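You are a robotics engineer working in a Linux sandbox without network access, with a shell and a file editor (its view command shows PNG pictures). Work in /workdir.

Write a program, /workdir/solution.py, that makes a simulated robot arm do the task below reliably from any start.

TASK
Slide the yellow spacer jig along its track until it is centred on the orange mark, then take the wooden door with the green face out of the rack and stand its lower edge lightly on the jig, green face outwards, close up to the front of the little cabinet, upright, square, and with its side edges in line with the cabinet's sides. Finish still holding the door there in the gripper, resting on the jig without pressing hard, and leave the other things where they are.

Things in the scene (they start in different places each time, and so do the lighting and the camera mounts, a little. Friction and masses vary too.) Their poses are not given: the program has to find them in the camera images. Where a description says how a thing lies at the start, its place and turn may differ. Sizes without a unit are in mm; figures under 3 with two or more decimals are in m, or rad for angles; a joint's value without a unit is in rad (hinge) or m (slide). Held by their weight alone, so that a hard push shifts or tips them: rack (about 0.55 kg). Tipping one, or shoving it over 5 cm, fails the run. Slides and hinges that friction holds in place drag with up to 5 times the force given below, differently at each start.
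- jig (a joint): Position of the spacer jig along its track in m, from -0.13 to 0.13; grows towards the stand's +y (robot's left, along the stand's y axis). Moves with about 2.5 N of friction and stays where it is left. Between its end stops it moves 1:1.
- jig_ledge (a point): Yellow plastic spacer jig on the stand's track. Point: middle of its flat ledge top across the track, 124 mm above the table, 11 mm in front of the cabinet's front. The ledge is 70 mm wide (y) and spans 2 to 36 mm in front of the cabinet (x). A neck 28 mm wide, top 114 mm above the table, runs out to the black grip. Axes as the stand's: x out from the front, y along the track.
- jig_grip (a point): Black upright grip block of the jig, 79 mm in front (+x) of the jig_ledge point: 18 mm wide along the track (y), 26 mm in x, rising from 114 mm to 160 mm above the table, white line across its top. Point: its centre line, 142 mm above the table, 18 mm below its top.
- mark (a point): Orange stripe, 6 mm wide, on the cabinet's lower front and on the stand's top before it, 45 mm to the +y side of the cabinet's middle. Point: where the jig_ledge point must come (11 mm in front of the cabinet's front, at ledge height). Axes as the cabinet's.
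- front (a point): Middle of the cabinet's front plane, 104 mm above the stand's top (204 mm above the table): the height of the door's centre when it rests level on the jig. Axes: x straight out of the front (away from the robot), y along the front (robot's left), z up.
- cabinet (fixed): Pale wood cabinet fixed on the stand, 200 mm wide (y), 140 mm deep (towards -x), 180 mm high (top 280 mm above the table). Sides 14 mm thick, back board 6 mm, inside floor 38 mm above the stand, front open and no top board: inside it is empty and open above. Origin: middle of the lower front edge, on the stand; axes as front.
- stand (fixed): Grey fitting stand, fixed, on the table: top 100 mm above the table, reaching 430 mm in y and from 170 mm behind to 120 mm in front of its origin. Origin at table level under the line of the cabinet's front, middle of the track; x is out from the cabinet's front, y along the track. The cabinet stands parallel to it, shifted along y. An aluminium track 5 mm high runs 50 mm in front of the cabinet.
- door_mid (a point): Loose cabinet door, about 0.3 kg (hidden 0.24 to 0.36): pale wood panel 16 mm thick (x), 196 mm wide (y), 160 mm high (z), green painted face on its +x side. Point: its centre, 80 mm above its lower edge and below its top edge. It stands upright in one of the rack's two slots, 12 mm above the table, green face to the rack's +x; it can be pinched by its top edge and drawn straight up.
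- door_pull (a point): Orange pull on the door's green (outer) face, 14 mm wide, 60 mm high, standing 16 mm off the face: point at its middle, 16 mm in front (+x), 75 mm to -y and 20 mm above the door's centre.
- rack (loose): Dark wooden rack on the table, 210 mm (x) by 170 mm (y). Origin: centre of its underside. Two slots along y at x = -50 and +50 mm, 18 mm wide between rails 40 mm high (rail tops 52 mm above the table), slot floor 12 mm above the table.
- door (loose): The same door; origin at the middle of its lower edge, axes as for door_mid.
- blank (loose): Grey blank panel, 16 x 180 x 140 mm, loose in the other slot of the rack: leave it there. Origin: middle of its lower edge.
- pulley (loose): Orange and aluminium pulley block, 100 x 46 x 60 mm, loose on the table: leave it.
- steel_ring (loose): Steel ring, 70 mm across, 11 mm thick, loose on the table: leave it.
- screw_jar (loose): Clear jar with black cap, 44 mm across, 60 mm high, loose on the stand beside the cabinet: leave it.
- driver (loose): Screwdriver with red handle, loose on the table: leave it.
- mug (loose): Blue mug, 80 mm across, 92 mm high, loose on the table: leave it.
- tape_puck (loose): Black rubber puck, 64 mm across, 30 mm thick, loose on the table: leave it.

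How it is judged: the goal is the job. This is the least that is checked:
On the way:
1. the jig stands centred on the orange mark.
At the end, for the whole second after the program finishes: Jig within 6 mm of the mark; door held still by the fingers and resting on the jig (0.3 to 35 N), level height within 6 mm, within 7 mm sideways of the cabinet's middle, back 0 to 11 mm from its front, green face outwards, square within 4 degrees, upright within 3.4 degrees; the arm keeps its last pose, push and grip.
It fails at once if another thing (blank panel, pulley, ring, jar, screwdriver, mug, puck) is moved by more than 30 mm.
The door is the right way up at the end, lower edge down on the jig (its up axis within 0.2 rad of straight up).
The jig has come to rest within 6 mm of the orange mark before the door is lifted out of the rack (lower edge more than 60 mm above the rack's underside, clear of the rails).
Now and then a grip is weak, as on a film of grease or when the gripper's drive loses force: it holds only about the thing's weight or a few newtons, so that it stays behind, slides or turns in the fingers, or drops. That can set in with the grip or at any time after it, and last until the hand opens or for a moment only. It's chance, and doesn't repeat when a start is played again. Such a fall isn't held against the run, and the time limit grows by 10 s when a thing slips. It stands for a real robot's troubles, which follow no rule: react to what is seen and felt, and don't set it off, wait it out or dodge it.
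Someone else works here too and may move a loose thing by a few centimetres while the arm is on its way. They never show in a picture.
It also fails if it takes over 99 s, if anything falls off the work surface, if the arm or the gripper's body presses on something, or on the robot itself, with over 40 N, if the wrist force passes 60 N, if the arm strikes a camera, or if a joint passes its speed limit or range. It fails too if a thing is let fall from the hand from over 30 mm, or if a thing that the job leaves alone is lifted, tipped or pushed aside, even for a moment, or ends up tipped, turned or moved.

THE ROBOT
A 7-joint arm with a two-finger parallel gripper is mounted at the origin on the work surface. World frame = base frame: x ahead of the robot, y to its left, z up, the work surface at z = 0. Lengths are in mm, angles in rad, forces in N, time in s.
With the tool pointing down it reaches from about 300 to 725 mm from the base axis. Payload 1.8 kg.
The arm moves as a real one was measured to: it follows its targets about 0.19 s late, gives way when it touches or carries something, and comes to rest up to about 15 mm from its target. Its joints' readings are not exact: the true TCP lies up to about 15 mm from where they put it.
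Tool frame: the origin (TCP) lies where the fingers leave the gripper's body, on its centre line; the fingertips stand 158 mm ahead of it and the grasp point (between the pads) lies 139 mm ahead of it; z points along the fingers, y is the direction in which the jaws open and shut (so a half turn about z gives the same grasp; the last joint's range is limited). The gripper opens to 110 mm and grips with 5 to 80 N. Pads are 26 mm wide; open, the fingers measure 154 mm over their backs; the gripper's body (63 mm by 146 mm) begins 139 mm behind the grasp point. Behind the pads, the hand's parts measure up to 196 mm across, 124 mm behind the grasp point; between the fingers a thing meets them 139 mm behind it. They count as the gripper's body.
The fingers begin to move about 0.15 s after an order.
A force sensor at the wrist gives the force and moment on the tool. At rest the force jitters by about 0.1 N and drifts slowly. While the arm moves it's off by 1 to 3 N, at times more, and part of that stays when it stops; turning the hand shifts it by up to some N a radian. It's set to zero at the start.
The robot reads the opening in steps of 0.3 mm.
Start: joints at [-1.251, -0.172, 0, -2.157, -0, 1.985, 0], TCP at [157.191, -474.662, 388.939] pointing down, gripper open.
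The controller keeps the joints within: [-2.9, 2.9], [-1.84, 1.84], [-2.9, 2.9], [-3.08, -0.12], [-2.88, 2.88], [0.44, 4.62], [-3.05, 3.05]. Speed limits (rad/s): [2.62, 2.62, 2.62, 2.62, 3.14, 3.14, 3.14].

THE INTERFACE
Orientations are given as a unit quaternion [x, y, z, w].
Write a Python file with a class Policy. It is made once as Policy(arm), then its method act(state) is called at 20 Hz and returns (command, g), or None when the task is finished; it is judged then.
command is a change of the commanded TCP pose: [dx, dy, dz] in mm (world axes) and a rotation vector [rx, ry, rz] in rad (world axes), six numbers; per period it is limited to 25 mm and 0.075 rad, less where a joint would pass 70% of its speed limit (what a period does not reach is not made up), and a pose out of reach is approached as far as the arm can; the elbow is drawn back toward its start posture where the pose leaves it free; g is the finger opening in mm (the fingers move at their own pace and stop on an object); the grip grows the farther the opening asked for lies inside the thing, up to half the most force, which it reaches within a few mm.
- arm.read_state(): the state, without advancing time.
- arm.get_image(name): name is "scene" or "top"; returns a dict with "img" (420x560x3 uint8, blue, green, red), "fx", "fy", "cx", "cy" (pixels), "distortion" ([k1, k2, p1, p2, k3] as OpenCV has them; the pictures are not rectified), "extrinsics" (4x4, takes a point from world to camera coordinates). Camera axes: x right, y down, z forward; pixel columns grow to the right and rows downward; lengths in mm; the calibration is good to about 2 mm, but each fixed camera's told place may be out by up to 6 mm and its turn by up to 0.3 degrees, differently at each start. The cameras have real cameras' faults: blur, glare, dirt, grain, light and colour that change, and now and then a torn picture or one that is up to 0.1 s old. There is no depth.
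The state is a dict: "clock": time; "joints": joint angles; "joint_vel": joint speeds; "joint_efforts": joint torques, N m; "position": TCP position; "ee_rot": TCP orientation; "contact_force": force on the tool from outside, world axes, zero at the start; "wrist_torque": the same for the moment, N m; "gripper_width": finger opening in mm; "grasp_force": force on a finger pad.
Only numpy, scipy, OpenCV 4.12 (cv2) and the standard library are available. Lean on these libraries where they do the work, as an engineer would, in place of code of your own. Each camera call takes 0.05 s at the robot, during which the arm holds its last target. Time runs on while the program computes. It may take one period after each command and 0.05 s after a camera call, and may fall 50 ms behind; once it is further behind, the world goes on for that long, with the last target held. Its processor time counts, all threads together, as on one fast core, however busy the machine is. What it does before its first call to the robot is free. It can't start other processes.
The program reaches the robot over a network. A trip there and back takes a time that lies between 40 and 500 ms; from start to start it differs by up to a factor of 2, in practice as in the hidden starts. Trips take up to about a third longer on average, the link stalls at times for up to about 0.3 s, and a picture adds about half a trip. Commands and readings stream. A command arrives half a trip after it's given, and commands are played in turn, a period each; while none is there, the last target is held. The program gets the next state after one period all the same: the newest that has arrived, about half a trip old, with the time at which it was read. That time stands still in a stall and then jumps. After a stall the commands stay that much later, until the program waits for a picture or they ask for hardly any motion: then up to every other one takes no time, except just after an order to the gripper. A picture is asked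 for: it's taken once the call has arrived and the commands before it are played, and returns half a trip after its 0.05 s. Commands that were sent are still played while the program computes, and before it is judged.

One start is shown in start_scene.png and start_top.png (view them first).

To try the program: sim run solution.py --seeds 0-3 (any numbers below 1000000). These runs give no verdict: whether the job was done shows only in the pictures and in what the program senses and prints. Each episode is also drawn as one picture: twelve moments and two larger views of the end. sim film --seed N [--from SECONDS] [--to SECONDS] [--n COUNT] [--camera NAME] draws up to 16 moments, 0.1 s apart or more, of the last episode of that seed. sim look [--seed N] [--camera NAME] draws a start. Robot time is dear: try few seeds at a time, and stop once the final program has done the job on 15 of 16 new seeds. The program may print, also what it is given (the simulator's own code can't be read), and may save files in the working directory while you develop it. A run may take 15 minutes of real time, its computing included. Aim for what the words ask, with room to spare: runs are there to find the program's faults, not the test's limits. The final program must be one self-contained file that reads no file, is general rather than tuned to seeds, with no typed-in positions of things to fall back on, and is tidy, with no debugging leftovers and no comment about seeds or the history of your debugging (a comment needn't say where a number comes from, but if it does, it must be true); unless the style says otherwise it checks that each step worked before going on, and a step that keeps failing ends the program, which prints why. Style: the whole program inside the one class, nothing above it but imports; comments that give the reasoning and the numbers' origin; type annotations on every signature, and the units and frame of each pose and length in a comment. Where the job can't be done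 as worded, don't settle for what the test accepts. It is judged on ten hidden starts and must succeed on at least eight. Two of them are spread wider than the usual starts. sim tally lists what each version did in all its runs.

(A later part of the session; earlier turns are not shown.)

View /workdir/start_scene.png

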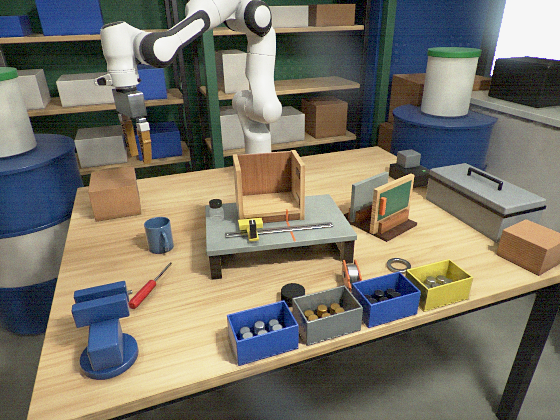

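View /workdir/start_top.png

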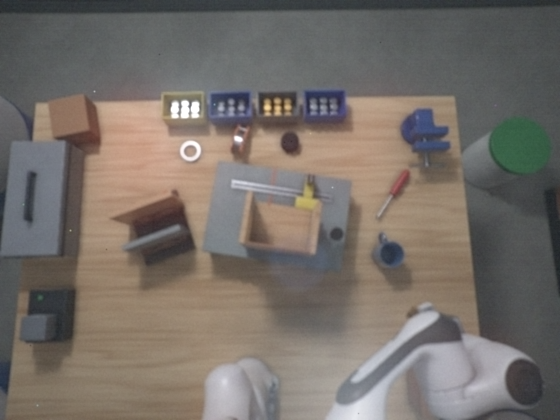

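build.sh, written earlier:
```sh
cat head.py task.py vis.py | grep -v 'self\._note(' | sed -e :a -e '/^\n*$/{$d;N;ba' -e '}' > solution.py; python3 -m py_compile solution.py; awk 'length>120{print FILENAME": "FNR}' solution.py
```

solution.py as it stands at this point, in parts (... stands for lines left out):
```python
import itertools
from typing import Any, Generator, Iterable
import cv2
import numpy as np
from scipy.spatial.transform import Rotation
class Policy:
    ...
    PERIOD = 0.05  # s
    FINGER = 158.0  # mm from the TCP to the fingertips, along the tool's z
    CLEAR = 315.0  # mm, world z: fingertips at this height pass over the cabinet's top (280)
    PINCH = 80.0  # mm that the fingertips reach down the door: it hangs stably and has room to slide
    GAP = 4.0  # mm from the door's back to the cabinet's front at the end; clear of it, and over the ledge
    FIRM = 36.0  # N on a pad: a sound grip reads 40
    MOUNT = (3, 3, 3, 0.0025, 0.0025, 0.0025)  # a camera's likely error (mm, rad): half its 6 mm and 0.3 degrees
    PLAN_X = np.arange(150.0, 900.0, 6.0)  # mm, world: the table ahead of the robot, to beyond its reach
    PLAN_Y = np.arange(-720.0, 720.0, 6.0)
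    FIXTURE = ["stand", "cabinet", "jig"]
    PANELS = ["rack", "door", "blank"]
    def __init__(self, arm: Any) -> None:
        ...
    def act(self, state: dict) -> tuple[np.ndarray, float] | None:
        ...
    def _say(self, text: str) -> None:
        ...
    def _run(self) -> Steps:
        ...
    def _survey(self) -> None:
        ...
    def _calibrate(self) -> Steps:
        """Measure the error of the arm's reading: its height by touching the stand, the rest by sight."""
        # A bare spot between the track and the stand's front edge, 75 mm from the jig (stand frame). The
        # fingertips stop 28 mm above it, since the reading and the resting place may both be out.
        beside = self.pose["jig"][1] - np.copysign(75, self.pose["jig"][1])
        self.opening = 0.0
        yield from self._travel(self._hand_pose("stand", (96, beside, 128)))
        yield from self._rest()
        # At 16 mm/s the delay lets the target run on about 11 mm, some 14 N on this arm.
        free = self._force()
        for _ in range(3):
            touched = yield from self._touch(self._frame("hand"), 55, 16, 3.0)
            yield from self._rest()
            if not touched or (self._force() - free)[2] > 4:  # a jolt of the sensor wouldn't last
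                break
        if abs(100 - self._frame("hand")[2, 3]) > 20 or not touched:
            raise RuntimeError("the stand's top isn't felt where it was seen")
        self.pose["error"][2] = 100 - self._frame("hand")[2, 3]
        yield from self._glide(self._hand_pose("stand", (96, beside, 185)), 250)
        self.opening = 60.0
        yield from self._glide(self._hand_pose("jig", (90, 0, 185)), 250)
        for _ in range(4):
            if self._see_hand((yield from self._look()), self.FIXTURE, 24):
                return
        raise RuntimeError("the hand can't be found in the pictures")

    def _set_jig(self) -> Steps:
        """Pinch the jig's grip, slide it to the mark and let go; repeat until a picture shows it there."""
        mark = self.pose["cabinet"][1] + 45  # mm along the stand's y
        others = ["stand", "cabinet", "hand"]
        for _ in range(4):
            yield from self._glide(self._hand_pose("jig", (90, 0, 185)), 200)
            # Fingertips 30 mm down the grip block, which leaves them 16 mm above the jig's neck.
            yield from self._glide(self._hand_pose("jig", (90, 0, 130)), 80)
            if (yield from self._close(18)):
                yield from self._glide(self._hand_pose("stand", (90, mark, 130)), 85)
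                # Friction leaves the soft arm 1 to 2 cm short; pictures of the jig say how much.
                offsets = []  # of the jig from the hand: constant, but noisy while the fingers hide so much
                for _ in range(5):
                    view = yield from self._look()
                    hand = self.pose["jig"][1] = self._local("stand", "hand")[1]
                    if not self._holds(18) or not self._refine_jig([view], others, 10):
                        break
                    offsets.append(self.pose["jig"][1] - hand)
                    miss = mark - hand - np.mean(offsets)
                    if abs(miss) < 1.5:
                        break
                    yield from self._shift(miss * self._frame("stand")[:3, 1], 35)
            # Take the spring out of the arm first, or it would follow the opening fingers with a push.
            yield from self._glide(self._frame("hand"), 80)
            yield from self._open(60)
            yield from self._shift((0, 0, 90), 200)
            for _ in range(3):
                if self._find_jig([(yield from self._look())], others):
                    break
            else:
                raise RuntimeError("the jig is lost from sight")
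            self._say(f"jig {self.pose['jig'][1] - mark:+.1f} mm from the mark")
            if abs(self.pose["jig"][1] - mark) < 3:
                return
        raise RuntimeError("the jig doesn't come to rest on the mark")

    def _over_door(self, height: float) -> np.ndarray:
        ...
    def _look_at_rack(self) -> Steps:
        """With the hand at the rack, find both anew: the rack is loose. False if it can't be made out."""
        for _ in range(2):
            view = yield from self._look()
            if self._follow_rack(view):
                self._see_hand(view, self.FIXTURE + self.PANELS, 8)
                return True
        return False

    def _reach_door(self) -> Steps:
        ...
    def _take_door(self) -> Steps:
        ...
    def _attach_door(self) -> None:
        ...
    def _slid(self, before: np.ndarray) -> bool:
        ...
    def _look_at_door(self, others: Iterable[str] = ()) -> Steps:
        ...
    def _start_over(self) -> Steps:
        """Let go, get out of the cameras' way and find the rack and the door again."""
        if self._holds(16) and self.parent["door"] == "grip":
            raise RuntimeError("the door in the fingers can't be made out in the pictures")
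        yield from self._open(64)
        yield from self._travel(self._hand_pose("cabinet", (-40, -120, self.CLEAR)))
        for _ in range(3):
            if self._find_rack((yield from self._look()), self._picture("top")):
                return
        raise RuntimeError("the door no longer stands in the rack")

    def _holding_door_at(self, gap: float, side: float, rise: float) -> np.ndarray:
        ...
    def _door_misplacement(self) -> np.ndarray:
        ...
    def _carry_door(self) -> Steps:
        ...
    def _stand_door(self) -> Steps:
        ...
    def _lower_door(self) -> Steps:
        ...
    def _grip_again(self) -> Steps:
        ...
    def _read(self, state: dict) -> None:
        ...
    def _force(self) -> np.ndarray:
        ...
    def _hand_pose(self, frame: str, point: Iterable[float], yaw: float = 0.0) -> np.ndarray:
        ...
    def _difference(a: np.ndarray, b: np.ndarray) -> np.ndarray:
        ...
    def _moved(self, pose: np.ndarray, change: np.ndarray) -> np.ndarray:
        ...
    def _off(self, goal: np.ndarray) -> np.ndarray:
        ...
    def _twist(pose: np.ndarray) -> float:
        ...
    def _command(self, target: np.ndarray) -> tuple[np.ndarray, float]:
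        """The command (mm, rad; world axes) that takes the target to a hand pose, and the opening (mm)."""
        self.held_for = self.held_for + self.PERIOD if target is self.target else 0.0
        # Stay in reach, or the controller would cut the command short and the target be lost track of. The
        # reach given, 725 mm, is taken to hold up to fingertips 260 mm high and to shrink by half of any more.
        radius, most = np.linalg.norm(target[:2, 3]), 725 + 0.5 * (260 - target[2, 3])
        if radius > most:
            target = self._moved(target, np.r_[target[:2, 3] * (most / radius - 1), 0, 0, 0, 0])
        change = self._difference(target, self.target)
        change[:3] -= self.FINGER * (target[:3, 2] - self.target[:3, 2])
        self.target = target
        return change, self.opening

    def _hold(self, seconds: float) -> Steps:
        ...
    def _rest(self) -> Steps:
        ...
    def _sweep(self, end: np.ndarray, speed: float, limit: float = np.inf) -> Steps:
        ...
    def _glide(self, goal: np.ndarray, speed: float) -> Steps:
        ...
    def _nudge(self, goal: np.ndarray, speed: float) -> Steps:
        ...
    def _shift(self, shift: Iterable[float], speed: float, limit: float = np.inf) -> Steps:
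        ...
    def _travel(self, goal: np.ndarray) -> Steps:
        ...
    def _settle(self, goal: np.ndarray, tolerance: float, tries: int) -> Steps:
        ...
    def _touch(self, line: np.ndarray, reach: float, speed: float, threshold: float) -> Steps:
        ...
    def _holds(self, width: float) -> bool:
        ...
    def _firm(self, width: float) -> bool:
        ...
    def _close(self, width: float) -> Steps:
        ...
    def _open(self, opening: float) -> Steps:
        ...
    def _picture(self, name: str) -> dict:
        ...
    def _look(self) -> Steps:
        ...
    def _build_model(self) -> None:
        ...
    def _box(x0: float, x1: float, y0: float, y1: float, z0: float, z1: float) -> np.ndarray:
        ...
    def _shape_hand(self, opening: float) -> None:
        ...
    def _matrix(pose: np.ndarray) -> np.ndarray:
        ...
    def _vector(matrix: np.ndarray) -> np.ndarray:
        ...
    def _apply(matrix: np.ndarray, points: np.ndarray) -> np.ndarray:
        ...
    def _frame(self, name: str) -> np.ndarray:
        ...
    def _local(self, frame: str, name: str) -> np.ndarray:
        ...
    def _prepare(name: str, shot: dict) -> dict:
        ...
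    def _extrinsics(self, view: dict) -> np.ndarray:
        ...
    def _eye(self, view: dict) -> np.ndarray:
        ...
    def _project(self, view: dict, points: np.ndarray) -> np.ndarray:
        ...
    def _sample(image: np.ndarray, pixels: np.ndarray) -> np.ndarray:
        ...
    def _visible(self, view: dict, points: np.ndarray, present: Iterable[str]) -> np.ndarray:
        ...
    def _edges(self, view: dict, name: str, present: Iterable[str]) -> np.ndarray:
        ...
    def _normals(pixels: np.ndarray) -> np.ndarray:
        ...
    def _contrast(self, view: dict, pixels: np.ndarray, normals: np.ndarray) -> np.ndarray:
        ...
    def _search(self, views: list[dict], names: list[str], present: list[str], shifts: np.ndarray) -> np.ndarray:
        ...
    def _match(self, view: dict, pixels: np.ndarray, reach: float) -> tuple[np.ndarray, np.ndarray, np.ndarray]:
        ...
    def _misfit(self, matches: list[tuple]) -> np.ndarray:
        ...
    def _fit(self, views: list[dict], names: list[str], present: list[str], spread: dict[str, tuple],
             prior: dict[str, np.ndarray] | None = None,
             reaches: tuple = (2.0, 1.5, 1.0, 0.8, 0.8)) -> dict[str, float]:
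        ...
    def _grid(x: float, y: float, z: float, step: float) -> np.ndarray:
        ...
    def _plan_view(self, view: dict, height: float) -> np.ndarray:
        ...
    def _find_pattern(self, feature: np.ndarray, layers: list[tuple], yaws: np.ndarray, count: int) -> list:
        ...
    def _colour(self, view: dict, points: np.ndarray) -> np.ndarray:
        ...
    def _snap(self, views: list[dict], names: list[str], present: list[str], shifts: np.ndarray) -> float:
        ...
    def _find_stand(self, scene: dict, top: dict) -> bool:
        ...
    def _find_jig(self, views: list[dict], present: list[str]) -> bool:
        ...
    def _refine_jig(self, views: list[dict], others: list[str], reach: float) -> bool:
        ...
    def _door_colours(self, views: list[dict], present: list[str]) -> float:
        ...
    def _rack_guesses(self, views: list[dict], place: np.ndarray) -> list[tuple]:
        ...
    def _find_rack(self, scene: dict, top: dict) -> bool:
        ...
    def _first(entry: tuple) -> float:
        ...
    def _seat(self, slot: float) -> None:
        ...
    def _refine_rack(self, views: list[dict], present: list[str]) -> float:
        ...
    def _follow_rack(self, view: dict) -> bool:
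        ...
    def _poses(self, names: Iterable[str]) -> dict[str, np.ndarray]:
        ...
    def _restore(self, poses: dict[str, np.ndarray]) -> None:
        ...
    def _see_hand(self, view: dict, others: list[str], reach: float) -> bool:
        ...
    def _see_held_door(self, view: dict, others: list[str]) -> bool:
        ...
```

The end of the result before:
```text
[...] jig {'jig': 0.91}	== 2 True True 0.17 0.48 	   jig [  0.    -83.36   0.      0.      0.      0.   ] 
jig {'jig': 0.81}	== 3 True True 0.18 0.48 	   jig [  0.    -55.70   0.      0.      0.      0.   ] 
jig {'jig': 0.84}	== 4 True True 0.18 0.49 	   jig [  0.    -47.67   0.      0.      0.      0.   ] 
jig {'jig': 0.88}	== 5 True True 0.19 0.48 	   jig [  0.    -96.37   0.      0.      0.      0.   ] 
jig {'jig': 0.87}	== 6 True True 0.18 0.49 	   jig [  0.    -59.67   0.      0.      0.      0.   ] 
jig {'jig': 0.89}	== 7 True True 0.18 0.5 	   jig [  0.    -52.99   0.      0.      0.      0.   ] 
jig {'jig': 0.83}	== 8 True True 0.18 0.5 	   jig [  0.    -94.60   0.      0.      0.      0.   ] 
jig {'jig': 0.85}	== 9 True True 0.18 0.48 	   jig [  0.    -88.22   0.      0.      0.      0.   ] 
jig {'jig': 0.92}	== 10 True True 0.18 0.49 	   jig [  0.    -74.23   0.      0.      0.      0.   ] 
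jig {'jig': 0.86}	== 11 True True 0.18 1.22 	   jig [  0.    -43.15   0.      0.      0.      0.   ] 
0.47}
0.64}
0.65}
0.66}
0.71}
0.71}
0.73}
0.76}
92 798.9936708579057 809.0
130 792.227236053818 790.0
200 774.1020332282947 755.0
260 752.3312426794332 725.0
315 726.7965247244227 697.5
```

```bash
cd /workdir; python3 - <<'E'
s=open('task.py').read()
a=s.index("        # Stay in reach"); b=s.index("        radius, most")
s=s[:a]+'''        # Stay in reach, or the controller would cut the command short and the target be lost track of.
        # The reach is estimated as the given 725 mm with the fingertips 260 mm high, less above, more below.
'''+s[b:]
open('task.py','w').write(s)
E
bash build.sh; wc -l solution.py; sed -n '500,$p' solution.py
```

```text
solution.py: 864
1055 solution.py
        """Whether they also press on it with the full force."""
        return self._holds(width) and self.state["grasp_force"] > self.FIRM

    def _close(self, width: float) -> Steps:
        """Shut the fingers. True if they press firmly on a thing `width` mm thick."""
        # The last 20 mm go slowly, so that the thing is eased to the middle rather than struck.
        for opening in [*np.arange(min(width + 20, self.opening), width - 4, -2.0), 0.0]:
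            self.opening = float(opening)
            yield self._command(self.target)
        for _ in range(int((self.delay + 0.8) / self.PERIOD)):  # with time for a stall of the link
            if self._firm(width):
                break
            yield self._command(self.target)
        return self._firm(width)

    def _open(self, opening: float) -> Steps:
        """Let the arm catch up with its target, then open the fingers to `opening` mm."""
        yield from self._hold(0.15)
        self.opening = float(opening)
        yield from self._hold(self.held_for + 0.4)

    def _picture(self, name: str) -> dict:
        """Take a picture, and the state that goes with it."""
        view = self._prepare(name, self.arm.get_image(name))
        self.recent = []  # older readings are from before the commands were all played
        self._read(self.arm.read_state())
        self.held_for += self.delay
        self._shape_hand(self.state["gripper_width"])
        return view

    def _look(self) -> Steps:
        """A scene picture with the arm at rest. The call waits for the commands, but not for the arm's lag."""
        yield from self._hold(0.45)
        view = self._picture("scene")
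        # A picture may be 0.1 s old: at 0.02 rad/s and arm's length, that is about 1 mm.
        if np.abs(self.state["joint_vel"]).max() > 0.02:
            yield from self._hold(self.held_for + 0.2)
            view = self._picture("scene")
        return view

    # ------------------------------------------------------------------ scene model

    def _build_model(self) -> None:
        """Describe each thing as convex solids (mm, in the thing's own frame).

        Sizes come from the task's text, except those marked 'seen', which were read off the pictures.
        Stand, cabinet and jig all have their origin at table level under the cabinet's front plane.
        """
        box = self._box
        self.solids: dict[str, list[np.ndarray]] = {
            "stand": [box(-170, 120, -215, 215, 84, 100)],  # slab thickness seen
            "cabinet": [
                box(-140, 0, -100, -86, 100, 280),
                box(-140, 0, 86, 100, 100, 280),
                box(-140, -134, -86, 86, 100, 277.5),  # back board, height seen
                box(-134, 0, -86, 86, 126, 138),  # floor board, thickness seen
                box(-134, -5, -86, 86, 100, 126),  # plinth, set back as seen
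            ],
            "jig": [
                box(2, 36, -35, 35, 107, 124),  # underside and the neck's length seen
                box(36, 103, -14, 14, 107, 114),
                box(77, 103, -9, 9, 114, 160),
            ],
            "rack": [box(-105, 105, -85, 85, 0, 12)]
            + [box(x - 6, x + 6, -75, 75, 12, 52) for x in (-65, -35, 35, 65)],  # rails' section seen
            "door": [
                box(-8, 8, -98, 98, 0, 160),
                box(8, 24, -82, -68, 70, 130),
                box(7.0, 8.4, -85, 85, 46, 146),  # the green paint, seen
            ],
            "blank": [box(-8, 8, -90, 90, 0, 140)],
            "hand": [],
        }
        # A pose is (x, y, z in mm, rotation vector in rad) in the parent's frame. "reading" lies where the
        # arm says its fingertips are, x pointing away from the base; "error" leads on to where they really
        # are. The poses of the two cameras are corrections to their told mounts, in camera axes.
        self.parent = {"stand": "world", "cabinet": "stand", "jig": "stand", "rack": "world",
                       "door": "rack", "blank": "rack", "reading": "world", "error": "reading", "hand": "error",
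                       "grip": "hand"}
        self.pose = {name: np.zeros(6) for name in [*self.parent, "scene", "top"]}

    @staticmethod
    def _box(x0: float, x1: float, y0: float, y1: float, z0: float, z1: float) -> np.ndarray:
        """The 8 corners of a box (mm); bits 2, 1, 0 of a corner's index choose its x, y, z."""
        return np.array(list(itertools.product((x0, x1), (y0, y1), (z0, z1))), float)

    def _shape_hand(self, opening: float) -> None:
        """Model the hand as seen, its fingers `opening` mm apart (mm; tool axes, origin between the fingertips)."""
        solids = [self._box(-24.5, 24.5, -72, 72, -229, -158)]
        for side in (-1, 1):
            holder = self._box(-14, 14, 12.5, 42, -144, -119)
            upper = self._box(-13, 13, 0, 41, -119, -79)
            upper[[3, 7], 1] = 36
            lower = self._box(-13, 13, 0, 36, -79, 0)
            lower[[3, 7], 1] = 2
            for solid in (holder, upper, lower):
                solid[:, 1] = side * (solid[:, 1] + opening / 2)
                solids.append(solid)
        self.solids["hand"] = solids

    @staticmethod
    def _matrix(pose: np.ndarray) -> np.ndarray:
        """4x4 transform of a pose (mm, rotation vector in rad)."""
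        matrix = np.eye(4)
        matrix[:3, :3] = cv2.Rodrigues(np.array(pose[3:], float))[0]
        matrix[:3, 3] = pose[:3]
        return matrix

    @staticmethod
    def _vector(matrix: np.ndarray) -> np.ndarray:
        """Pose (mm, rotation vector in rad) of a 4x4 transform."""
        return np.r_[matrix[:3, 3], Rotation.from_matrix(matrix[:3, :3]).as_rotvec()]

    @staticmethod
    def _apply(matrix: np.ndarray, points: np.ndarray) -> np.ndarray:
        """Points (..., 3; mm) taken through a 4x4 transform."""
        return points @ matrix[:3, :3].T + matrix[:3, 3]

    def _frame(self, name: str) -> np.ndarray:
        """Transform from a thing's frame to the world frame (mm)."""
        if name == "world":
            return np.eye(4)
        return self._frame(self.parent[name]) @ self._matrix(self.pose[name])

    def _local(self, frame: str, name: str) -> np.ndarray:
        """Pose (mm, rotation vector in rad) of the thing `name` in `frame`."""
        return self._vector(np.linalg.inv(self._frame(frame)) @ self._frame(name))

    # ------------------------------------------------------------------ fitting the model to pictures

    @staticmethod
    def _prepare(name: str, shot: dict) -> dict:
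        """A camera's picture as a view: its calibration, the image and the image's colour gradients."""
        image = shot["img"].astype(np.float32)
        # The square root evens out edge contrast between shade and glare.
        smooth = cv2.GaussianBlur(np.sqrt(image * 255), (0, 0), 0.7)
        return dict(shot, name=name, img=image, gx=cv2.Sobel(smooth, cv2.CV_32F, 1, 0, scale=0.125),
                    gy=cv2.Sobel(smooth, cv2.CV_32F, 0, 1, scale=0.125))

    def _extrinsics(self, view: dict) -> np.ndarray:
        """World-to-camera transform (mm), with the fitted correction of the mount."""
        return self._matrix(self.pose[view["name"]]) @ view["extrinsics"]

    def _eye(self, view: dict) -> np.ndarray:
        """The camera's place (mm, world)."""
        return np.linalg.inv(self._extrinsics(view))[:3, 3]

    def _project(self, view: dict, points: np.ndarray) -> np.ndarray:
        """Pixels (..., 2) of world points (..., 3; mm). Both lenses distort only radially."""
        local = self._apply(self._extrinsics(view), points)
        ray = local[..., :2] / local[..., 2:]
        k1, k2, _, _, k3 = view["distortion"]
        r2 = ray[..., :1] ** 2 + ray[..., 1:] ** 2
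        ray = ray * (1 + r2 * (k1 + r2 * (k2 + r2 * k3)))
        return ray * (view["fx"], view["fy"]) + (view["cx"], view["cy"])

    @staticmethod
    def _sample(image: np.ndarray, pixels: np.ndarray) -> np.ndarray:
        """Interpolated values of an image at pixels (n, ..., 2)."""
        grid = pixels.reshape(len(pixels), -1, 2).astype(np.float32)
        values = cv2.remap(image, grid, None, cv2.INTER_LINEAR, borderMode=cv2.BORDER_REPLICATE)
        return values.reshape(pixels.shape[:-1] + image.shape[2:])

    def _visible(self, view: dict, points: np.ndarray, present: Iterable[str]) -> np.ndarray:
        """Which world points (n, 3; mm) none of the `present` things hides from the camera."""
        eye = self._eye(view)
        seen = np.ones(len(points), bool)
        for name in present:
            frame = self._frame(name)
            for solid in self.solids[name]:
                corners = self._apply(frame, solid)
                a, b, c = (corners[i] for i in ([0, 4, 0, 2, 0, 1], [1, 5, 1, 3, 2, 3], [2, 6, 4, 6, 4, 5]))
                normals = np.cross(b - a, c - a)
                normals *= np.sign(((a - corners.mean(0)) * normals).sum(1))[:, None]
                normals /= np.linalg.norm(normals, axis=1)[:, None]
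                # Clip the line of sight to the solid, shrunk by 0.2 mm so that it doesn't hide its own edges.
                height = points @ normals.T - (a * normals).sum(1) + 0.2
                slope = (eye - points) @ normals.T + 1e-9
                cross = -height / slope
                enter = np.where(slope < 0, cross, 0).max(1)
                leave = np.where(slope > 0, cross, 1).min(1)
                seen &= enter >= leave
        return seen

    def _edges(self, view: dict, name: str, present: Iterable[str]) -> np.ndarray:
        """Visible pieces, about 15 mm long, of a thing's edges: (n, 5 points, 3), mm in its own frame."""
        pieces = []
        for solid in self.solids[name]:
            for i, bit in itertools.product(range(8), (1, 2, 4)):
                start, span = solid[i], solid[i | bit] - solid[i]
                count = int(round(np.linalg.norm(span) / 15))
                if count:
                    # Corners are rounded by the blur, so the ends are left out.
                    share = np.linspace(0, 1, 5 * count + 4)[2:-2].reshape(count, 5, 1)
                    pieces.append(start + share * span)
        pieces = np.concatenate(pieces)
        ends = self._apply(self._frame(name), pieces[:, ::4])
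        keep = self._visible(view, ends.reshape(-1, 3), present).reshape(-1, 2).all(1)
        pixels = self._project(view, ends)
        keep &= np.linalg.norm(pixels[:, 1] - pixels[:, 0], axis=1) > 1.2
        keep &= ((pixels > 3) & (pixels < np.array(view["img"].shape[1::-1]) - 4)).all(axis=(1, 2))
        return pieces[keep]

    @staticmethod
    def _normals(pixels: np.ndarray) -> np.ndarray:
        """Unit normals (n, 2) in the picture of edge pieces (n, points, 2; px)."""
        along = pixels[:, -1] - pixels[:, 0]
        return along[:, ::-1] * (1, -1) / np.linalg.norm(along, axis=1)[:, None]

    def _contrast(self, view: dict, pixels: np.ndarray, normals: np.ndarray) -> np.ndarray:
        """Colour gradient across edge pieces (n, trials, points, 2; px), averaged along each: (n, trials)."""
        normals = normals.astype(np.float32)[:, None, None, :]
        across = (self._sample(view["gx"], pixels).mean(2) * normals[..., 0]
                  + self._sample(view["gy"], pixels).mean(2) * normals[..., 1])
        return np.sqrt((across ** 2).sum(2))

    def _search(self, views: list[dict], names: list[str], present: list[str], shifts: np.ndarray) -> np.ndarray:
        """Mean edge support (0 to 1) of the things `names`, moved by each of `shifts` (m, 3; mm, world)."""
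        total, count = np.zeros(len(shifts)), 0
        for view in views:
            pieces = np.concatenate([self._apply(self._frame(n), self._edges(view, n, present)) for n in names])
            if len(pieces):
                pixels = self._project(view, pieces[:, ::2])
                middles = pieces[:, 2]
                moves = self._project(view, middles[:, None] + shifts) - pixels[:, 1:2]
                contrast = self._contrast(view, pixels[:, None] + moves[:, :, None], self._normals(pixels))
                total += (contrast / (contrast + 12)).sum(0)
                count += len(pieces)
        return total / max(count, 1)

    def _match(self, view: dict, pixels: np.ndarray, reach: float) -> tuple[np.ndarray, np.ndarray, np.ndarray]:
        """For model edge pieces (n, 5, 2; px), the picture's edge about `reach` px from each, or nearer.

        Returns the pieces' normals, the edge points (px) and a weight that is 0 where there is no edge.
        """
        normals = self._normals(pixels)
        steps = np.arange(-np.ceil(2 * reach) - 1, np.ceil(2 * reach) + 1.1, 0.5)
        trials = pixels[:, None] + steps[None, :, None, None] * normals[:, None, None]
        contrast = self._contrast(view, trials, normals)
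        left, mid, right = contrast[:, :-4], contrast[:, 2:-2], contrast[:, 4:]
        peak = (mid >= contrast[:, 1:-3]) & (mid > contrast[:, 3:-1]) & (left + right < 2 * mid)
        strength = peak * mid ** 2 / (mid ** 2 + 7 ** 2)
        best = (strength * np.exp(-0.5 * (steps[2:-2] / reach) ** 2)).argmax(1)
        at = (np.arange(len(pixels)), best)
        # Vertex of the parabola through the peak and its neighbours a pixel to each side.
        vertex = 0.5 * (right[at] - left[at]) / np.maximum(2 * mid[at] - left[at] - right[at], 1e-3)
        offset = steps[2:-2][best] + np.clip(vertex, -0.5, 0.5)
        return normals, pixels[:, 2] + offset[:, None] * normals, strength[at]

    def _misfit(self, matches: list[tuple]) -> np.ndarray:
        """Distances (px) between the model's edges, as now posed, and the edges matched to them."""
        return np.concatenate([
            ((self._project(view, self._apply(self._frame(name), points)) - found) * normals).sum(1)
            for view, name, points, normals, found, _ in matches])

    def _fit(self, views: list[dict], names: list[str], present: list[str], spread: dict[str, tuple],
             prior: dict[str, np.ndarray] | None = None,
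             reaches: tuple = (2.0, 1.5, 1.0, 0.8, 0.8)) -> dict[str, float]:
        """Refine poses until the edges of the things `names` lie on those in the pictures.

        `spread` gives, for each pose to be refined, how far each of its six numbers is expected to lie
        from its `prior` (default: its present value); 0 holds a number fixed. Matching and a reweighted
        Gauss-Newton step alternate, with a shrinking reach. Returns each thing's share of edges found.
        """
        free = [(name, i, s) for name, sigmas in spread.items() for i, s in enumerate(sigmas) if s]
        sigma = np.array([s for _, _, s in free], float)
        centre = np.array([(prior or {}).get(name, self.pose[name])[i] for name, i, _ in free])
        edges = [(view, name, self._edges(view, name, present)) for view in views for name in names]
        edges = [edge for edge in edges if len(edge[2])]
        if not edges:
< truncated lines 273-317 >
...f.PLAN_X[0]
        half = int(np.hypot(np.abs(layers[0][:2]).max(), np.abs(layers[0][2:4]).max()) / cell) + 1
        x, y = cell * np.mgrid[-half:half + 1, -half:half + 1]
        padded = cv2.copyMakeBorder(feature.astype(np.float32), *[half] * 4, cv2.BORDER_REPLICATE)
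        scores = []
        for yaw in yaws:
            u, v = np.cos(yaw) * x + np.sin(yaw) * y, np.cos(yaw) * y - np.sin(yaw) * x
            pattern = np.full(x.shape, np.nan, np.float32)
            for x0, x1, y0, y1, value in layers:
                pattern[(u > x0) & (u < x1) & (v > y0) & (v < y1)] = value
            pattern = np.nan_to_num(pattern - np.nanmean(pattern))
            scores.append(cv2.matchTemplate(padded, pattern / np.abs(pattern).sum(), cv2.TM_CCORR))
        scores, poses = np.array(scores), []
        for _ in range(count):
            k, i, j = np.unravel_index(scores.argmax(), scores.shape)
            poses.append(np.array([self.PLAN_X[i], self.PLAN_Y[j], 0, 0, 0, yaws[k]], float))
            near = np.abs(yaws - yaws[k]) < 0.35
            scores[near, max(i - 6, 0):i + 7, max(j - 6, 0):j + 7] = -np.inf
        return poses

    def _colour(self, view: dict, points: np.ndarray) -> np.ndarray:
        """Log colours (..., 3; blue, green, red) at world points (n, ..., 3; mm)."""
        return np.log(self._sample(view["img"], self._project(view, points)) + 10)

    def _snap(self, views: list[dict], names: list[str], present: list[str], shifts: np.ndarray) -> float:
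        """Move the first of `names` by the one of `shifts` (mm, its parent's axes) that the edges support best."""
        axes = self._frame(self.parent[names[0]])[:3, :3]
        support = self._search(views, names, present, shifts @ axes.T)
        self.pose[names[0]][:3] += shifts[support.argmax()]
        return float(support.max())

    def _find_stand(self, scene: dict, top: dict) -> bool:
        """Find stand, cabinet and jig, and bring the two cameras into agreement on them."""
        blue, _, red = np.log(self._plan_view(top, 100.0) + 10).transpose(2, 0, 1)
        cold = blue - red  # grey against wood
        cold = np.clip(cold, *np.percentile(cold, (45, 90)))
        # The grey top in a rim of wooden table, with the wooden cabinet on it (mm, stand frame).
        layers = [(-205, 155, -250, 250, 0), (-170, 120, -215, 215, 1), (-130, 0, -90, 90, 0)]
        fixture = ["stand", "cabinet"]
        for candidate in self._find_pattern(cold, layers, np.radians(np.arange(-60, 61, 4)), 3):
            for name in ("cabinet", "jig", "scene", "top"):
                self.pose[name][:] = 0
            self.pose["stand"] = candidate
            self._fit([top], ["stand"], fixture, {"stand": (20, 20, 0, 0, 0, 0.1)}, reaches=(4, 3, 2, 1.5))
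            self._snap([top], ["cabinet"], fixture, self._grid(0, 90, 0, 2))
            self._fit([top], fixture, fixture, {"stand": (20, 20, 0, 0, 0, 0.1), "cabinet": (0, 20, 0, 0, 0, 0)})
            # The mounts' errors put the cameras at odds by up to some pixels: start from the best shift.
            shifts = self._grid(24, 24, 0, 2)
            support = self._search([scene], fixture, fixture, shifts @ self._extrinsics(scene)[:3, :3])
            self.pose["scene"][:3] = shifts[support.argmax()]
            spread = {"stand": (20, 20, 0, 0, 0, 0.1), "cabinet": (0, 20, 0, 0, 0, 0), "scene": self.MOUNT, "top": self.MOUNT}
            share = self._fit([scene, top], fixture, fixture, spread, {"scene": np.zeros(6), "top": np.zeros(6)})
            if min(share.values()) > 0.55:
                return self._find_jig([scene, top], fixture)
        return False

    def _find_jig(self, views: list[dict], present: list[str]) -> bool:
        """Find the jig along its track: roughly by its yellow ledge, then by its edges."""
        places = self._grid(0, 135, 0, 2)
        ledge = self._grid(9, 30, 0, 3) + (22, 0, 124)
        points = self._apply(self._frame("stand"), places[:, None] + ledge)
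        colour = self._colour(views[0], points)
        yellow = 2 * colour[..., 1] - colour[..., 0] - colour[..., 2]
        self.pose["jig"][:3] = places[yellow.mean(1).argmax()]
        return self._refine_jig(views, present, 45)  # the grip hides part of the yellow and skews this guess

    def _refine_jig(self, views: list[dict], others: list[str], reach: float) -> bool:
        """Fit the jig's place on its track, starting within `reach` mm of it."""
        present = [*others, "jig"]
        self._snap(views, ["jig"], present, self._grid(0, reach, 0, 1))
        share = self._fit(views, ["jig"], present, {"jig": (0, 10, 0, 0, 0, 0)}, reaches=(1.0, 0.8, 0.8))
        return share["jig"] > 0.55

    def _door_colours(self, views: list[dict], present: list[str]) -> float:
        """How well the colours agree with the door and the blank as now posed; larger is better."""
        door, blank = self._frame("door"), self._frame("blank")
        row = self._grid(0, 70, 0, 5)[None]
        face = self._apply(door, self._grid(0, 55, 40, 8) + (8.5, 15, 98))
        score = 0.0
        for view in views:
            # The light's colour varies, so only like surfaces are compared: the two panels' top edges
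            # (wood is redder than grey), and the paint with the bare margin above it (greener than wood).
            wood = self._colour(view, self._apply(door, row + (0, 0, 160))).mean((0, 1))
            grey = self._colour(view, self._apply(blank, row + (0, 0, 140))).mean((0, 1))
            score += (wood - grey) @ (-1, 0, 1)
            margin = self._colour(view, self._apply(door, row + (8.5, 0, 153))).mean((0, 1))
            paint = self._colour(view, face[None])[0][self._visible(view, face, present)]
            if len(paint) > 8:
                # Paint shows 0.2 or more, bare wood 0 or less. A face seen nearly edge-on counts for little.
                sight = self._eye(view) - door[:3, 3]
                weight = np.clip(4 * door[:3, 0] @ sight / np.linalg.norm(sight), 0, 1)
                score += weight * (np.median((paint - margin) @ (0, 1, -1)) - 0.08)
        return float(score)

    def _rack_guesses(self, views: list[dict], place: np.ndarray) -> list[tuple]:
        """For each yaw, (score, world pose) of the rack near `place` (mm, world) where its base shows darkest.

        The panels hide much of the base, so only what each camera would see of it is compared, with the
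        table around it.
        """
        base = self._grid(96, 80, 0, 16) + (0, 0, 12)
        ring = self._grid(120, 100, 0, 20)
        ring = ring[(np.abs(ring[:, 0]) > 105) | (np.abs(ring[:, 1]) > 85)]
        shifts = self._grid(48, 48, 0, 6)
        lights = [np.log(cv2.GaussianBlur(view["img"][..., 1], (0, 0), 1.0) + 10) for view in views]
        self._seat(50)
        guesses = []
        for yaw in np.radians(np.arange(-90, 90, 7.5)):
            self.pose["rack"] = np.array([place[0], place[1], 0, 0, 0, yaw])
            points = self._apply(self._frame("rack"), np.vstack([base, ring]))
            score = np.zeros(len(shifts))
            for view, light in zip(views, lights):
                seen = self._visible(view, points, [*self.FIXTURE, "door", "blank"])
                is_base = np.arange(len(points))[seen] < len(base)
                if is_base.any() and not is_base.all():
                    values = self._sample(light, self._project(view, points[seen, None] + shifts))
                    score += values[~is_base].mean(0) - values[is_base].mean(0)
            guesses.append((score.max(), self.pose["rack"] + np.r_[shifts[score.argmax()], 0, 0, 0]))
        return guesses

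    def _find_rack(self, scene: dict, top: dict) -> bool:
        """Find the rack anywhere in reach, and in which slot and which way round the door stands."""
        views, group, present = [scene, top], self.PANELS, self.FIXTURE + self.PANELS
        blue, green, red = np.log(self._plan_view(top, 12.0) + 10).transpose(2, 0, 1)
        dark = 0.5 * (red - blue) - green  # dark and brown, unlike the blue and grey clutter
        blob = cv2.blur(dark, (29, 29)) - cv2.blur(dark, (51, 51))
        plane = np.dstack([*np.meshgrid(self.PLAN_X, self.PLAN_Y, indexing="ij"), np.zeros(dark.shape)])
        local = self._apply(np.linalg.inv(self._frame("stand")), plane)
        blob[(np.abs(local[..., 0] + 25) < 190) & (np.abs(local[..., 1]) < 260)] = -np.inf  # it isn't on the stand
        blob[np.linalg.norm(plane, axis=2) > 820] = -np.inf
        trials = []
        for _ in range(4):
            place = plane.reshape(-1, 3)[blob.argmax()]
            blob[np.linalg.norm(plane - place, axis=2) < 130] = -np.inf
            guesses = sorted(self._rack_guesses(views, place), key=self._first, reverse=True)
            for (_, guess), slot in itertools.product(guesses[:2], (-50, 50)):
                self.pose["rack"] = guess.copy()
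                self._seat(slot)
                self._snap(views, group, present, self._grid(16, 16, 0, 4))
                share = self._fit(views, group, present, {"rack": (20, 20, 0, 0, 0, 0.2)}, reaches=(3, 2, 1.5, 1))
                trials.append((sum(share.values()) / 3, self.pose["rack"].copy()))
            if max(trials, key=self._first)[0] > 0.55:  # wrong places reach about 0.4
                break
        rack = max(trials, key=self._first)[1]
        options = []
        for turn, slot in itertools.product((0, np.pi), (-50, 50)):
            self.pose["rack"] = rack + (0, 0, 0, 0, 0, turn)
            self._seat(slot)
            options.append((self._door_colours(views, present), self.pose["rack"], slot))
        _, self.pose["rack"], slot = max(options, key=self._first)
        self._seat(slot)
        return self._refine_rack(views, present) > 0.55

    @staticmethod
    def _first(entry: tuple) -> float:
        """Sort key: the score at the head of a tuple."""
        return entry[0]

    def _seat(self, slot: float) -> None:
        """Put the modelled door in the slot at x = `slot` (mm, rack frame) and the blank in the other."""
        self.parent["door"] = "rack"
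        self.pose["door"] = np.array([slot, 0, 12, 0, 0, 0], float)
        self.pose["blank"] = np.array([-slot, 0, 12, 0, 0, 0], float)

    def _refine_rack(self, views: list[dict], present: list[str]) -> float:
        """Fit rack, door and blank from near their poses. Returns their share of edges found, 0 if one is missing."""
        level = (20, 20, 0, 0, 0, 0.2)
        self._fit(views, self.PANELS, present, {"rack": level}, reaches=(2, 1.5))
        for name in ("door", "blank"):  # each may sit anywhere along its slot
            self._snap(views, [name], present, self._grid(0, 42, 0, 1.5))
        panel = (0.5, 20, 0, 0, 0.01, 0.005)  # and lean: 1 mm of play to each side, between rails 40 mm high
        upright = {name: np.r_[np.copysign(50, self.pose[name][0]), self.pose[name][1], 12, 0, 0, 0]
                   for name in ("door", "blank")}
        share = self._fit(views, self.PANELS, present, {"rack": level, "door": panel, "blank": panel}, upright)
        return sum(share.values()) / 3 if share["door"] > 0.5 and min(share.values()) > 0.3 else 0.0

    def _follow_rack(self, view: dict) -> bool:
        """Fit the rack anew in one picture, allowing that someone has moved it by some centimetres."""
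        present = [*self.FIXTURE, *self.PANELS, "hand"]
        before = self._poses(self.PANELS)
        trials = [(self._refine_rack([view], present), self._poses(self.PANELS))]
        if trials[0][0] < 0.68:  # a true fit finds 0.7 to 0.85 of the edges
            guesses = []
            for turn in np.arange(-0.3, 0.31, 0.1):
                self._restore(before)
                self.pose["rack"][5] += turn
                support = self._snap([view], self.PANELS, present, self._grid(70, 70, 0, 5))
                guesses.append((support, self._poses(self.PANELS)))
            for _, poses in sorted(guesses, key=self._first)[-2:]:
                self._restore(poses)
                trials.append((self._refine_rack([view], present), self._poses(self.PANELS)))
        share, poses = max(trials, key=self._first)
        self._restore(poses if share > 0.6 else before)
        moved = np.linalg.norm(self.pose["rack"][:2] - before["rack"][:2])
        if moved > 8:
            self._say(f"the rack has moved by {moved:.0f} mm")
        return share > 0.6

    def _poses(self, names: Iterable[str]) -> dict[str, np.ndarray]:
        """Copies of some things' poses (mm, rad; each in its parent's frame)."""
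        return {name: self.pose[name].copy() for name in names}

    def _restore(self, poses: dict[str, np.ndarray]) -> None:
        """Go back to poses kept by _poses."""
        self.pose.update({name: pose.copy() for name, pose in poses.items()})

    def _see_hand(self, view: dict, others: list[str], reach: float) -> bool:
        """Fit the error of the arm's reading to the hand in a picture; its level part may be `reach` mm off.

        One camera fixes only two of the three coordinates, so the height found by touch is kept.
        """
        present = [*others, "hand"]
        before = self.pose["error"].copy()
        shifts = self._grid(reach, reach, 0, 2)
        support = self._search([view], ["hand"], present, shifts @ self._frame("reading")[:3, :3].T)
        self.pose["error"][:3] += shifts[support.argmax()]
        spread = {"error": (reach, reach, 0, 0.008, 0.008, 0.008)}
        share = self._fit([view], ["hand"], present, spread, {"error": np.r_[before[:3], 0, 0, 0]})
        if share["hand"] < 0.5:
            self.pose["error"] = before
        return share["hand"] >= 0.5

    def _see_held_door(self, view: dict, others: list[str]) -> bool:
        """Fit the door between the fingers: it can have slid or turned, but only in the plane of the pads."""
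        present = [*others, "hand", "door"]
        before = self._poses(("door", "error"))
        spread = {"door": (0.5, 20, 20, 0.1, 0.008, 0.004), "error": (3, 3, 0.7, 0.008, 0.008, 0.008)}
        # First near where it was; failing that, at any turn (rad) and as far down (mm) as the pads still hold it.
        for turns, shifts in (((0.0,), self._grid(0, 10, 10, 2)),
                              (np.arange(-0.72, 0.73, 0.08), self._grid(0, 36, 44, 4) - (0, 0, 32))):
            trials = []
            for turn in turns:
                swing = self._matrix(np.array([0, 0, 0, turn, 0, 0]))
                self.pose["door"] = self._vector(swing @ self._matrix(before["door"]))
                trials.append((self._snap([view], ["door"], present, shifts), self.pose["door"]))
            self.pose["door"] = max(trials, key=self._first)[1]
            prior = {"door": self.pose["door"] * (0, 1, 1, 1, 0, 0), "error": np.r_[before["error"][:3], 0, 0, 0]}
            share = self._fit([view], ["door", "hand"], present, spread, prior)
            if share["door"] > 0.6:
                return True
            self._restore(before)
        return False
```

```bash
cd /workdir; python3 - <<'E'
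def rep(s,a,b):
    assert a in s,a
    return s.replace(a,b)
s=open('vis.py').read()
s=rep(s,'''            spread = {"stand": (20, 20, 0, 0, 0, 0.1), "cabinet": (0, 20, 0, 0, 0, 0), "scene": self.MOUNT, "top": self.MOUNT}
''','''            spread = {**loose, "scene": self.MOUNT, "top": self.MOUNT}
''')
s=rep(s,'''fixture, fixture, {"stand": (20, 20, 0, 0, 0, 0.1), "cabinet": (0, 20, 0, 0, 0, 0)})''','fixture, fixture, loose)')
s=rep(s,'''["stand"], fixture, {"stand": (20, 20, 0, 0, 0, 0.1)}''','''["stand"], fixture, {"stand": loose["stand"]}''')
s=rep(s,'''        fixture = ["stand", "cabinet"]
''','''        fixture = ["stand", "cabinet"]
        loose = {"stand": (20, 20, 0, 0, 0, 0.1), "cabinet": (0, 20, 0, 0, 0, 0)}
''')
s=rep(s,'''            if share["door"] > 0.6:
                return True
            self._restore(before)
        return False
''','''            fits.append((share["door"], self._poses(before)))
            self._restore(before)
            if share["door"] > 0.7:  # a true fit finds 0.7 to 0.95 of the edges, a false one up to 0.55
                break
        found, poses = max(fits, key=self._first)
        if found > 0.6:
            self._restore(poses)
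        return found > 0.6
''')
s=rep(s,'''        # First near where''','''        fits = []
        # First near where''')
s=rep(s,"# Paint shows 0.2 or more, bare wood 0 or less. A face seen nearly edge-on counts for little.","# Bare wood would show no difference, hence the offset. A face seen edge-on counts for little.")
s=rep(s,'''for each pose to be refined, how far each of its six numbers is expected to lie
        from its `prior` (default: its present value); 0 holds a number fixed. Matching and a reweighted
        Gauss-Newton step alternate, with a shrinking reach. Returns each thing's share of edges found.''','''for each pose to be refined, how far (mm, rad; its parent's frame) each of its six
        numbers is expected to lie from its `prior` (default: its present value); 0 holds a number fixed.
        Matching and a reweighted Gauss-Newton step alternate, with the shrinking `reaches` (px). Returns
        each thing's share of edges found.''')
s=rep(s,"        shifts = self._grid(48, 48, 0, 6)\n","        shifts = self._grid(48, 48, 0, 6)  # mm, world; base and ring are in the rack's frame\n")
s=rep(s,"        blob = cv2.blur(dark, (29, 29))","        # A patch of the rack's width (29 cells, 174 mm) against its surroundings.\n        blob = cv2.blur(dark, (29, 29))")
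s=rep(s,"axis=2) > 820] = -np.inf","axis=2) > 820] = -np.inf  # nor out of reach")
s=rep(s,"        places = self._grid(0, 135, 0, 2)\n","        places = self._grid(0, 135, 0, 2)  # mm, stand frame: the track's travel\n")
s=rep(s,"+ (22, 0, 124)\n","+ (22, 0, 124)  # mm, jig frame: points on the ledge's top\n")
s=rep(s,"+ (8.5, 15, 98))\n","+ (8.5, 15, 98))  # mm: on the paint, clear of the pull\n")
s=rep(s,'''                total += (contrast / (contrast + 12)).sum(0)''','''                total += (contrast / (contrast + 12)).sum(0)  # saturating, so that no one strong edge decides''')
s=rep(s,"/ (mid ** 2 + 7 ** 2)","/ (mid ** 2 + 7 ** 2)  # gradients under 7 levels a pixel count for little")
open('vis.py','w').write(s)
s=open('task.py').read()
s=rep(s,"self.FIXTURE + self.PANELS, 8)","self.FIXTURE + self.PANELS, 12)")
s=rep(s,"some 14 N on this arm","about 10 N on this soft arm")
s=rep(s,'''            # Fingertips 30 mm down''','''            # Poses are in the jig's frame (mm), 90 out on the grip's centre line.
            # Fingertips 30 mm down''')
s=rep(s,'''            yield from self._glide(self._hand_pose("jig", (90, 0, 185)), 200)
            # Poses are in the jig's frame (mm), 90 out on the grip's centre line.
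            # Fingertips 30 mm down the grip block, which leaves them 16 mm above the jig's neck.
''','''            # The grip block stands 90 mm out (jig frame). The fingertips go from 25 mm above its top to
            # 30 mm below it, which leaves them 16 mm above the jig's neck.
            yield from self._glide(self._hand_pose("jig", (90, 0, 185)), 200)
''')
s=rep(s,'''        yield from self._travel(self._hand_pose("cabinet", (-40''','''        # Over the cabinet's far side (mm, cabinet frame), the arm hides the rack from neither camera.
        yield from self._travel(self._hand_pose("cabinet", (-40''')
s=rep(s,"# Over the cabinet's far side (mm, cabinet frame), the arm hides the rack from neither camera.","# Over the cabinet's -y side (mm, cabinet frame), the arm is out of both cameras' view of the rack.")
open('task.py','w').write(s)
E
bash build.sh; sim run solution.py --seeds 100-107
```

```text
seed 100: ran (46.88 s, 1.02 s of it while the program computed)
  peaks (forces smoothed over 0.04 s; joint_speed as a share of its limit): {'wrist_N': 9.86, 'joint_speed': 0.64}
  printed:
    19.8 s: jig -0.3 mm from the mark
    45.5 s: done: door 3.3 mm from the front, -1.3 mm sideways, tilted 0.3 and turned -0.1 degrees, 3.1 N on the jig, grip 40 N
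seed 101: ran (51.92 s, 1.04 s of it while the program computed)
  peaks (forces smoothed over 0.04 s; joint_speed as a share of its limit): {'wrist_N': 8.82, 'joint_speed': 0.38}
  printed:
    21.8 s: jig +0.8 mm from the mark
    50.5 s: done: door 3.8 mm from the front, -0.0 mm sideways, tilted 0.5 and turned -0.0 degrees, 2.9 N on the jig, grip 40 N
seed 102: ran (56.63 s, 1.5 s of it while the program computed)
  peaks (forces smoothed over 0.04 s; joint_speed as a share of its limit): {'wrist_N': 12.64, 'joint_speed': 0.5}
  printed:
    24.8 s: jig +0.2 mm from the mark
    37.0 s: the grip on the door isn't sound, gripping again
    55.1 s: done: door 3.6 mm from the front, -3.0 mm sideways, tilted 0.3 and turned +0.2 degrees, 2.8 N on the jig, grip 40 N
seed 103: ran (52.23 s, 0.98 s of it while the program computed)
  peaks (forces smoothed over 0.04 s; joint_speed as a share of its limit): {'wrist_N': 12.98, 'joint_speed': 0.58}
  printed:
    24.6 s: jig +0.3 mm from the mark
    50.7 s: done: door 4.2 mm from the front, +1.4 mm sideways, tilted 0.4 and turned +0.3 degrees, 3.3 N on the jig, grip 40 N
seed 104: ran (58.88 s, 1.36 s of it while the program computed)
  peaks (forces smoothed over 0.04 s; joint_speed as a share of its limit): {'wrist_N': 9.41, 'joint_speed': 0.29}
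  printed:
    22.1 s: jig +0.2 mm from the mark
    48.2 s: the door doesn't stand right, placing it again
    57.4 s: done: door 6.7 mm from the front, -0.9 mm sideways, tilted 0.2 and turned -0.0 degrees, 3.0 N on the jig, grip 40 N
seed 105: ran (49.48 s, 1.46 s of it while the program computed)
  peaks (forces smoothed over 0.04 s; joint_speed as a share of its limit): {'wrist_N': 9.83, 'joint_speed': 0.4}
  printed:
    21.8 s: jig +0.2 mm from the mark
    48.0 s: done: door 3.9 mm from the front, -1.0 mm sideways, tilted 0.4 and turned +0.2 degrees, 3.3 N on the jig, grip 40 N
seed 106: ran (46.61 s, 1.0 s of it while the program computed)
  peaks (forces smoothed over 0.04 s; joint_speed as a share of its limit): {'wrist_N': 8.75, 'joint_speed': 0.3}
  printed:
    19.7 s: jig +0.9 mm from the mark
    45.2 s: done: door 5.1 mm from the front, -1.5 mm sideways, tilted 0.2 and turned +0.3 degrees, 2.8 N on the jig, grip 40 N
seed 107: ran (50.42 s, 0.97 s of it while the program computed)
  peaks (forces smoothed over 0.04 s; joint_speed as a share of its limit): {'wrist_N': 12.93, 'joint_speed': 0.27}
  printed:
    21.5 s: jig -0.3 mm from the mark
    48.9 s: done: door 2.7 mm from the front, -0.7 mm sideways, tilted 0.2 and turned +0.0 degrees, 3.1 N on the jig, grip 40 N
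seed 100 drawn, picture: /workdir/pics/film_35_100.png
seed 101 drawn, picture: /workdir/pics/film_35_101.png
seed 102 drawn, picture: /workdir/pics/film_35_102.png
seed 103 drawn, picture: /workdir/pics/film_35_103.png
seed 104 drawn, picture: /workdir/pics/film_35_104.png
seed 105 drawn, picture: /workdir/pics/film_35_105.png
seed 106 drawn, picture: /workdir/pics/film_35_106.png
seed 107 drawn, picture: /workdir/pics/film_35_107.png
8 run
```

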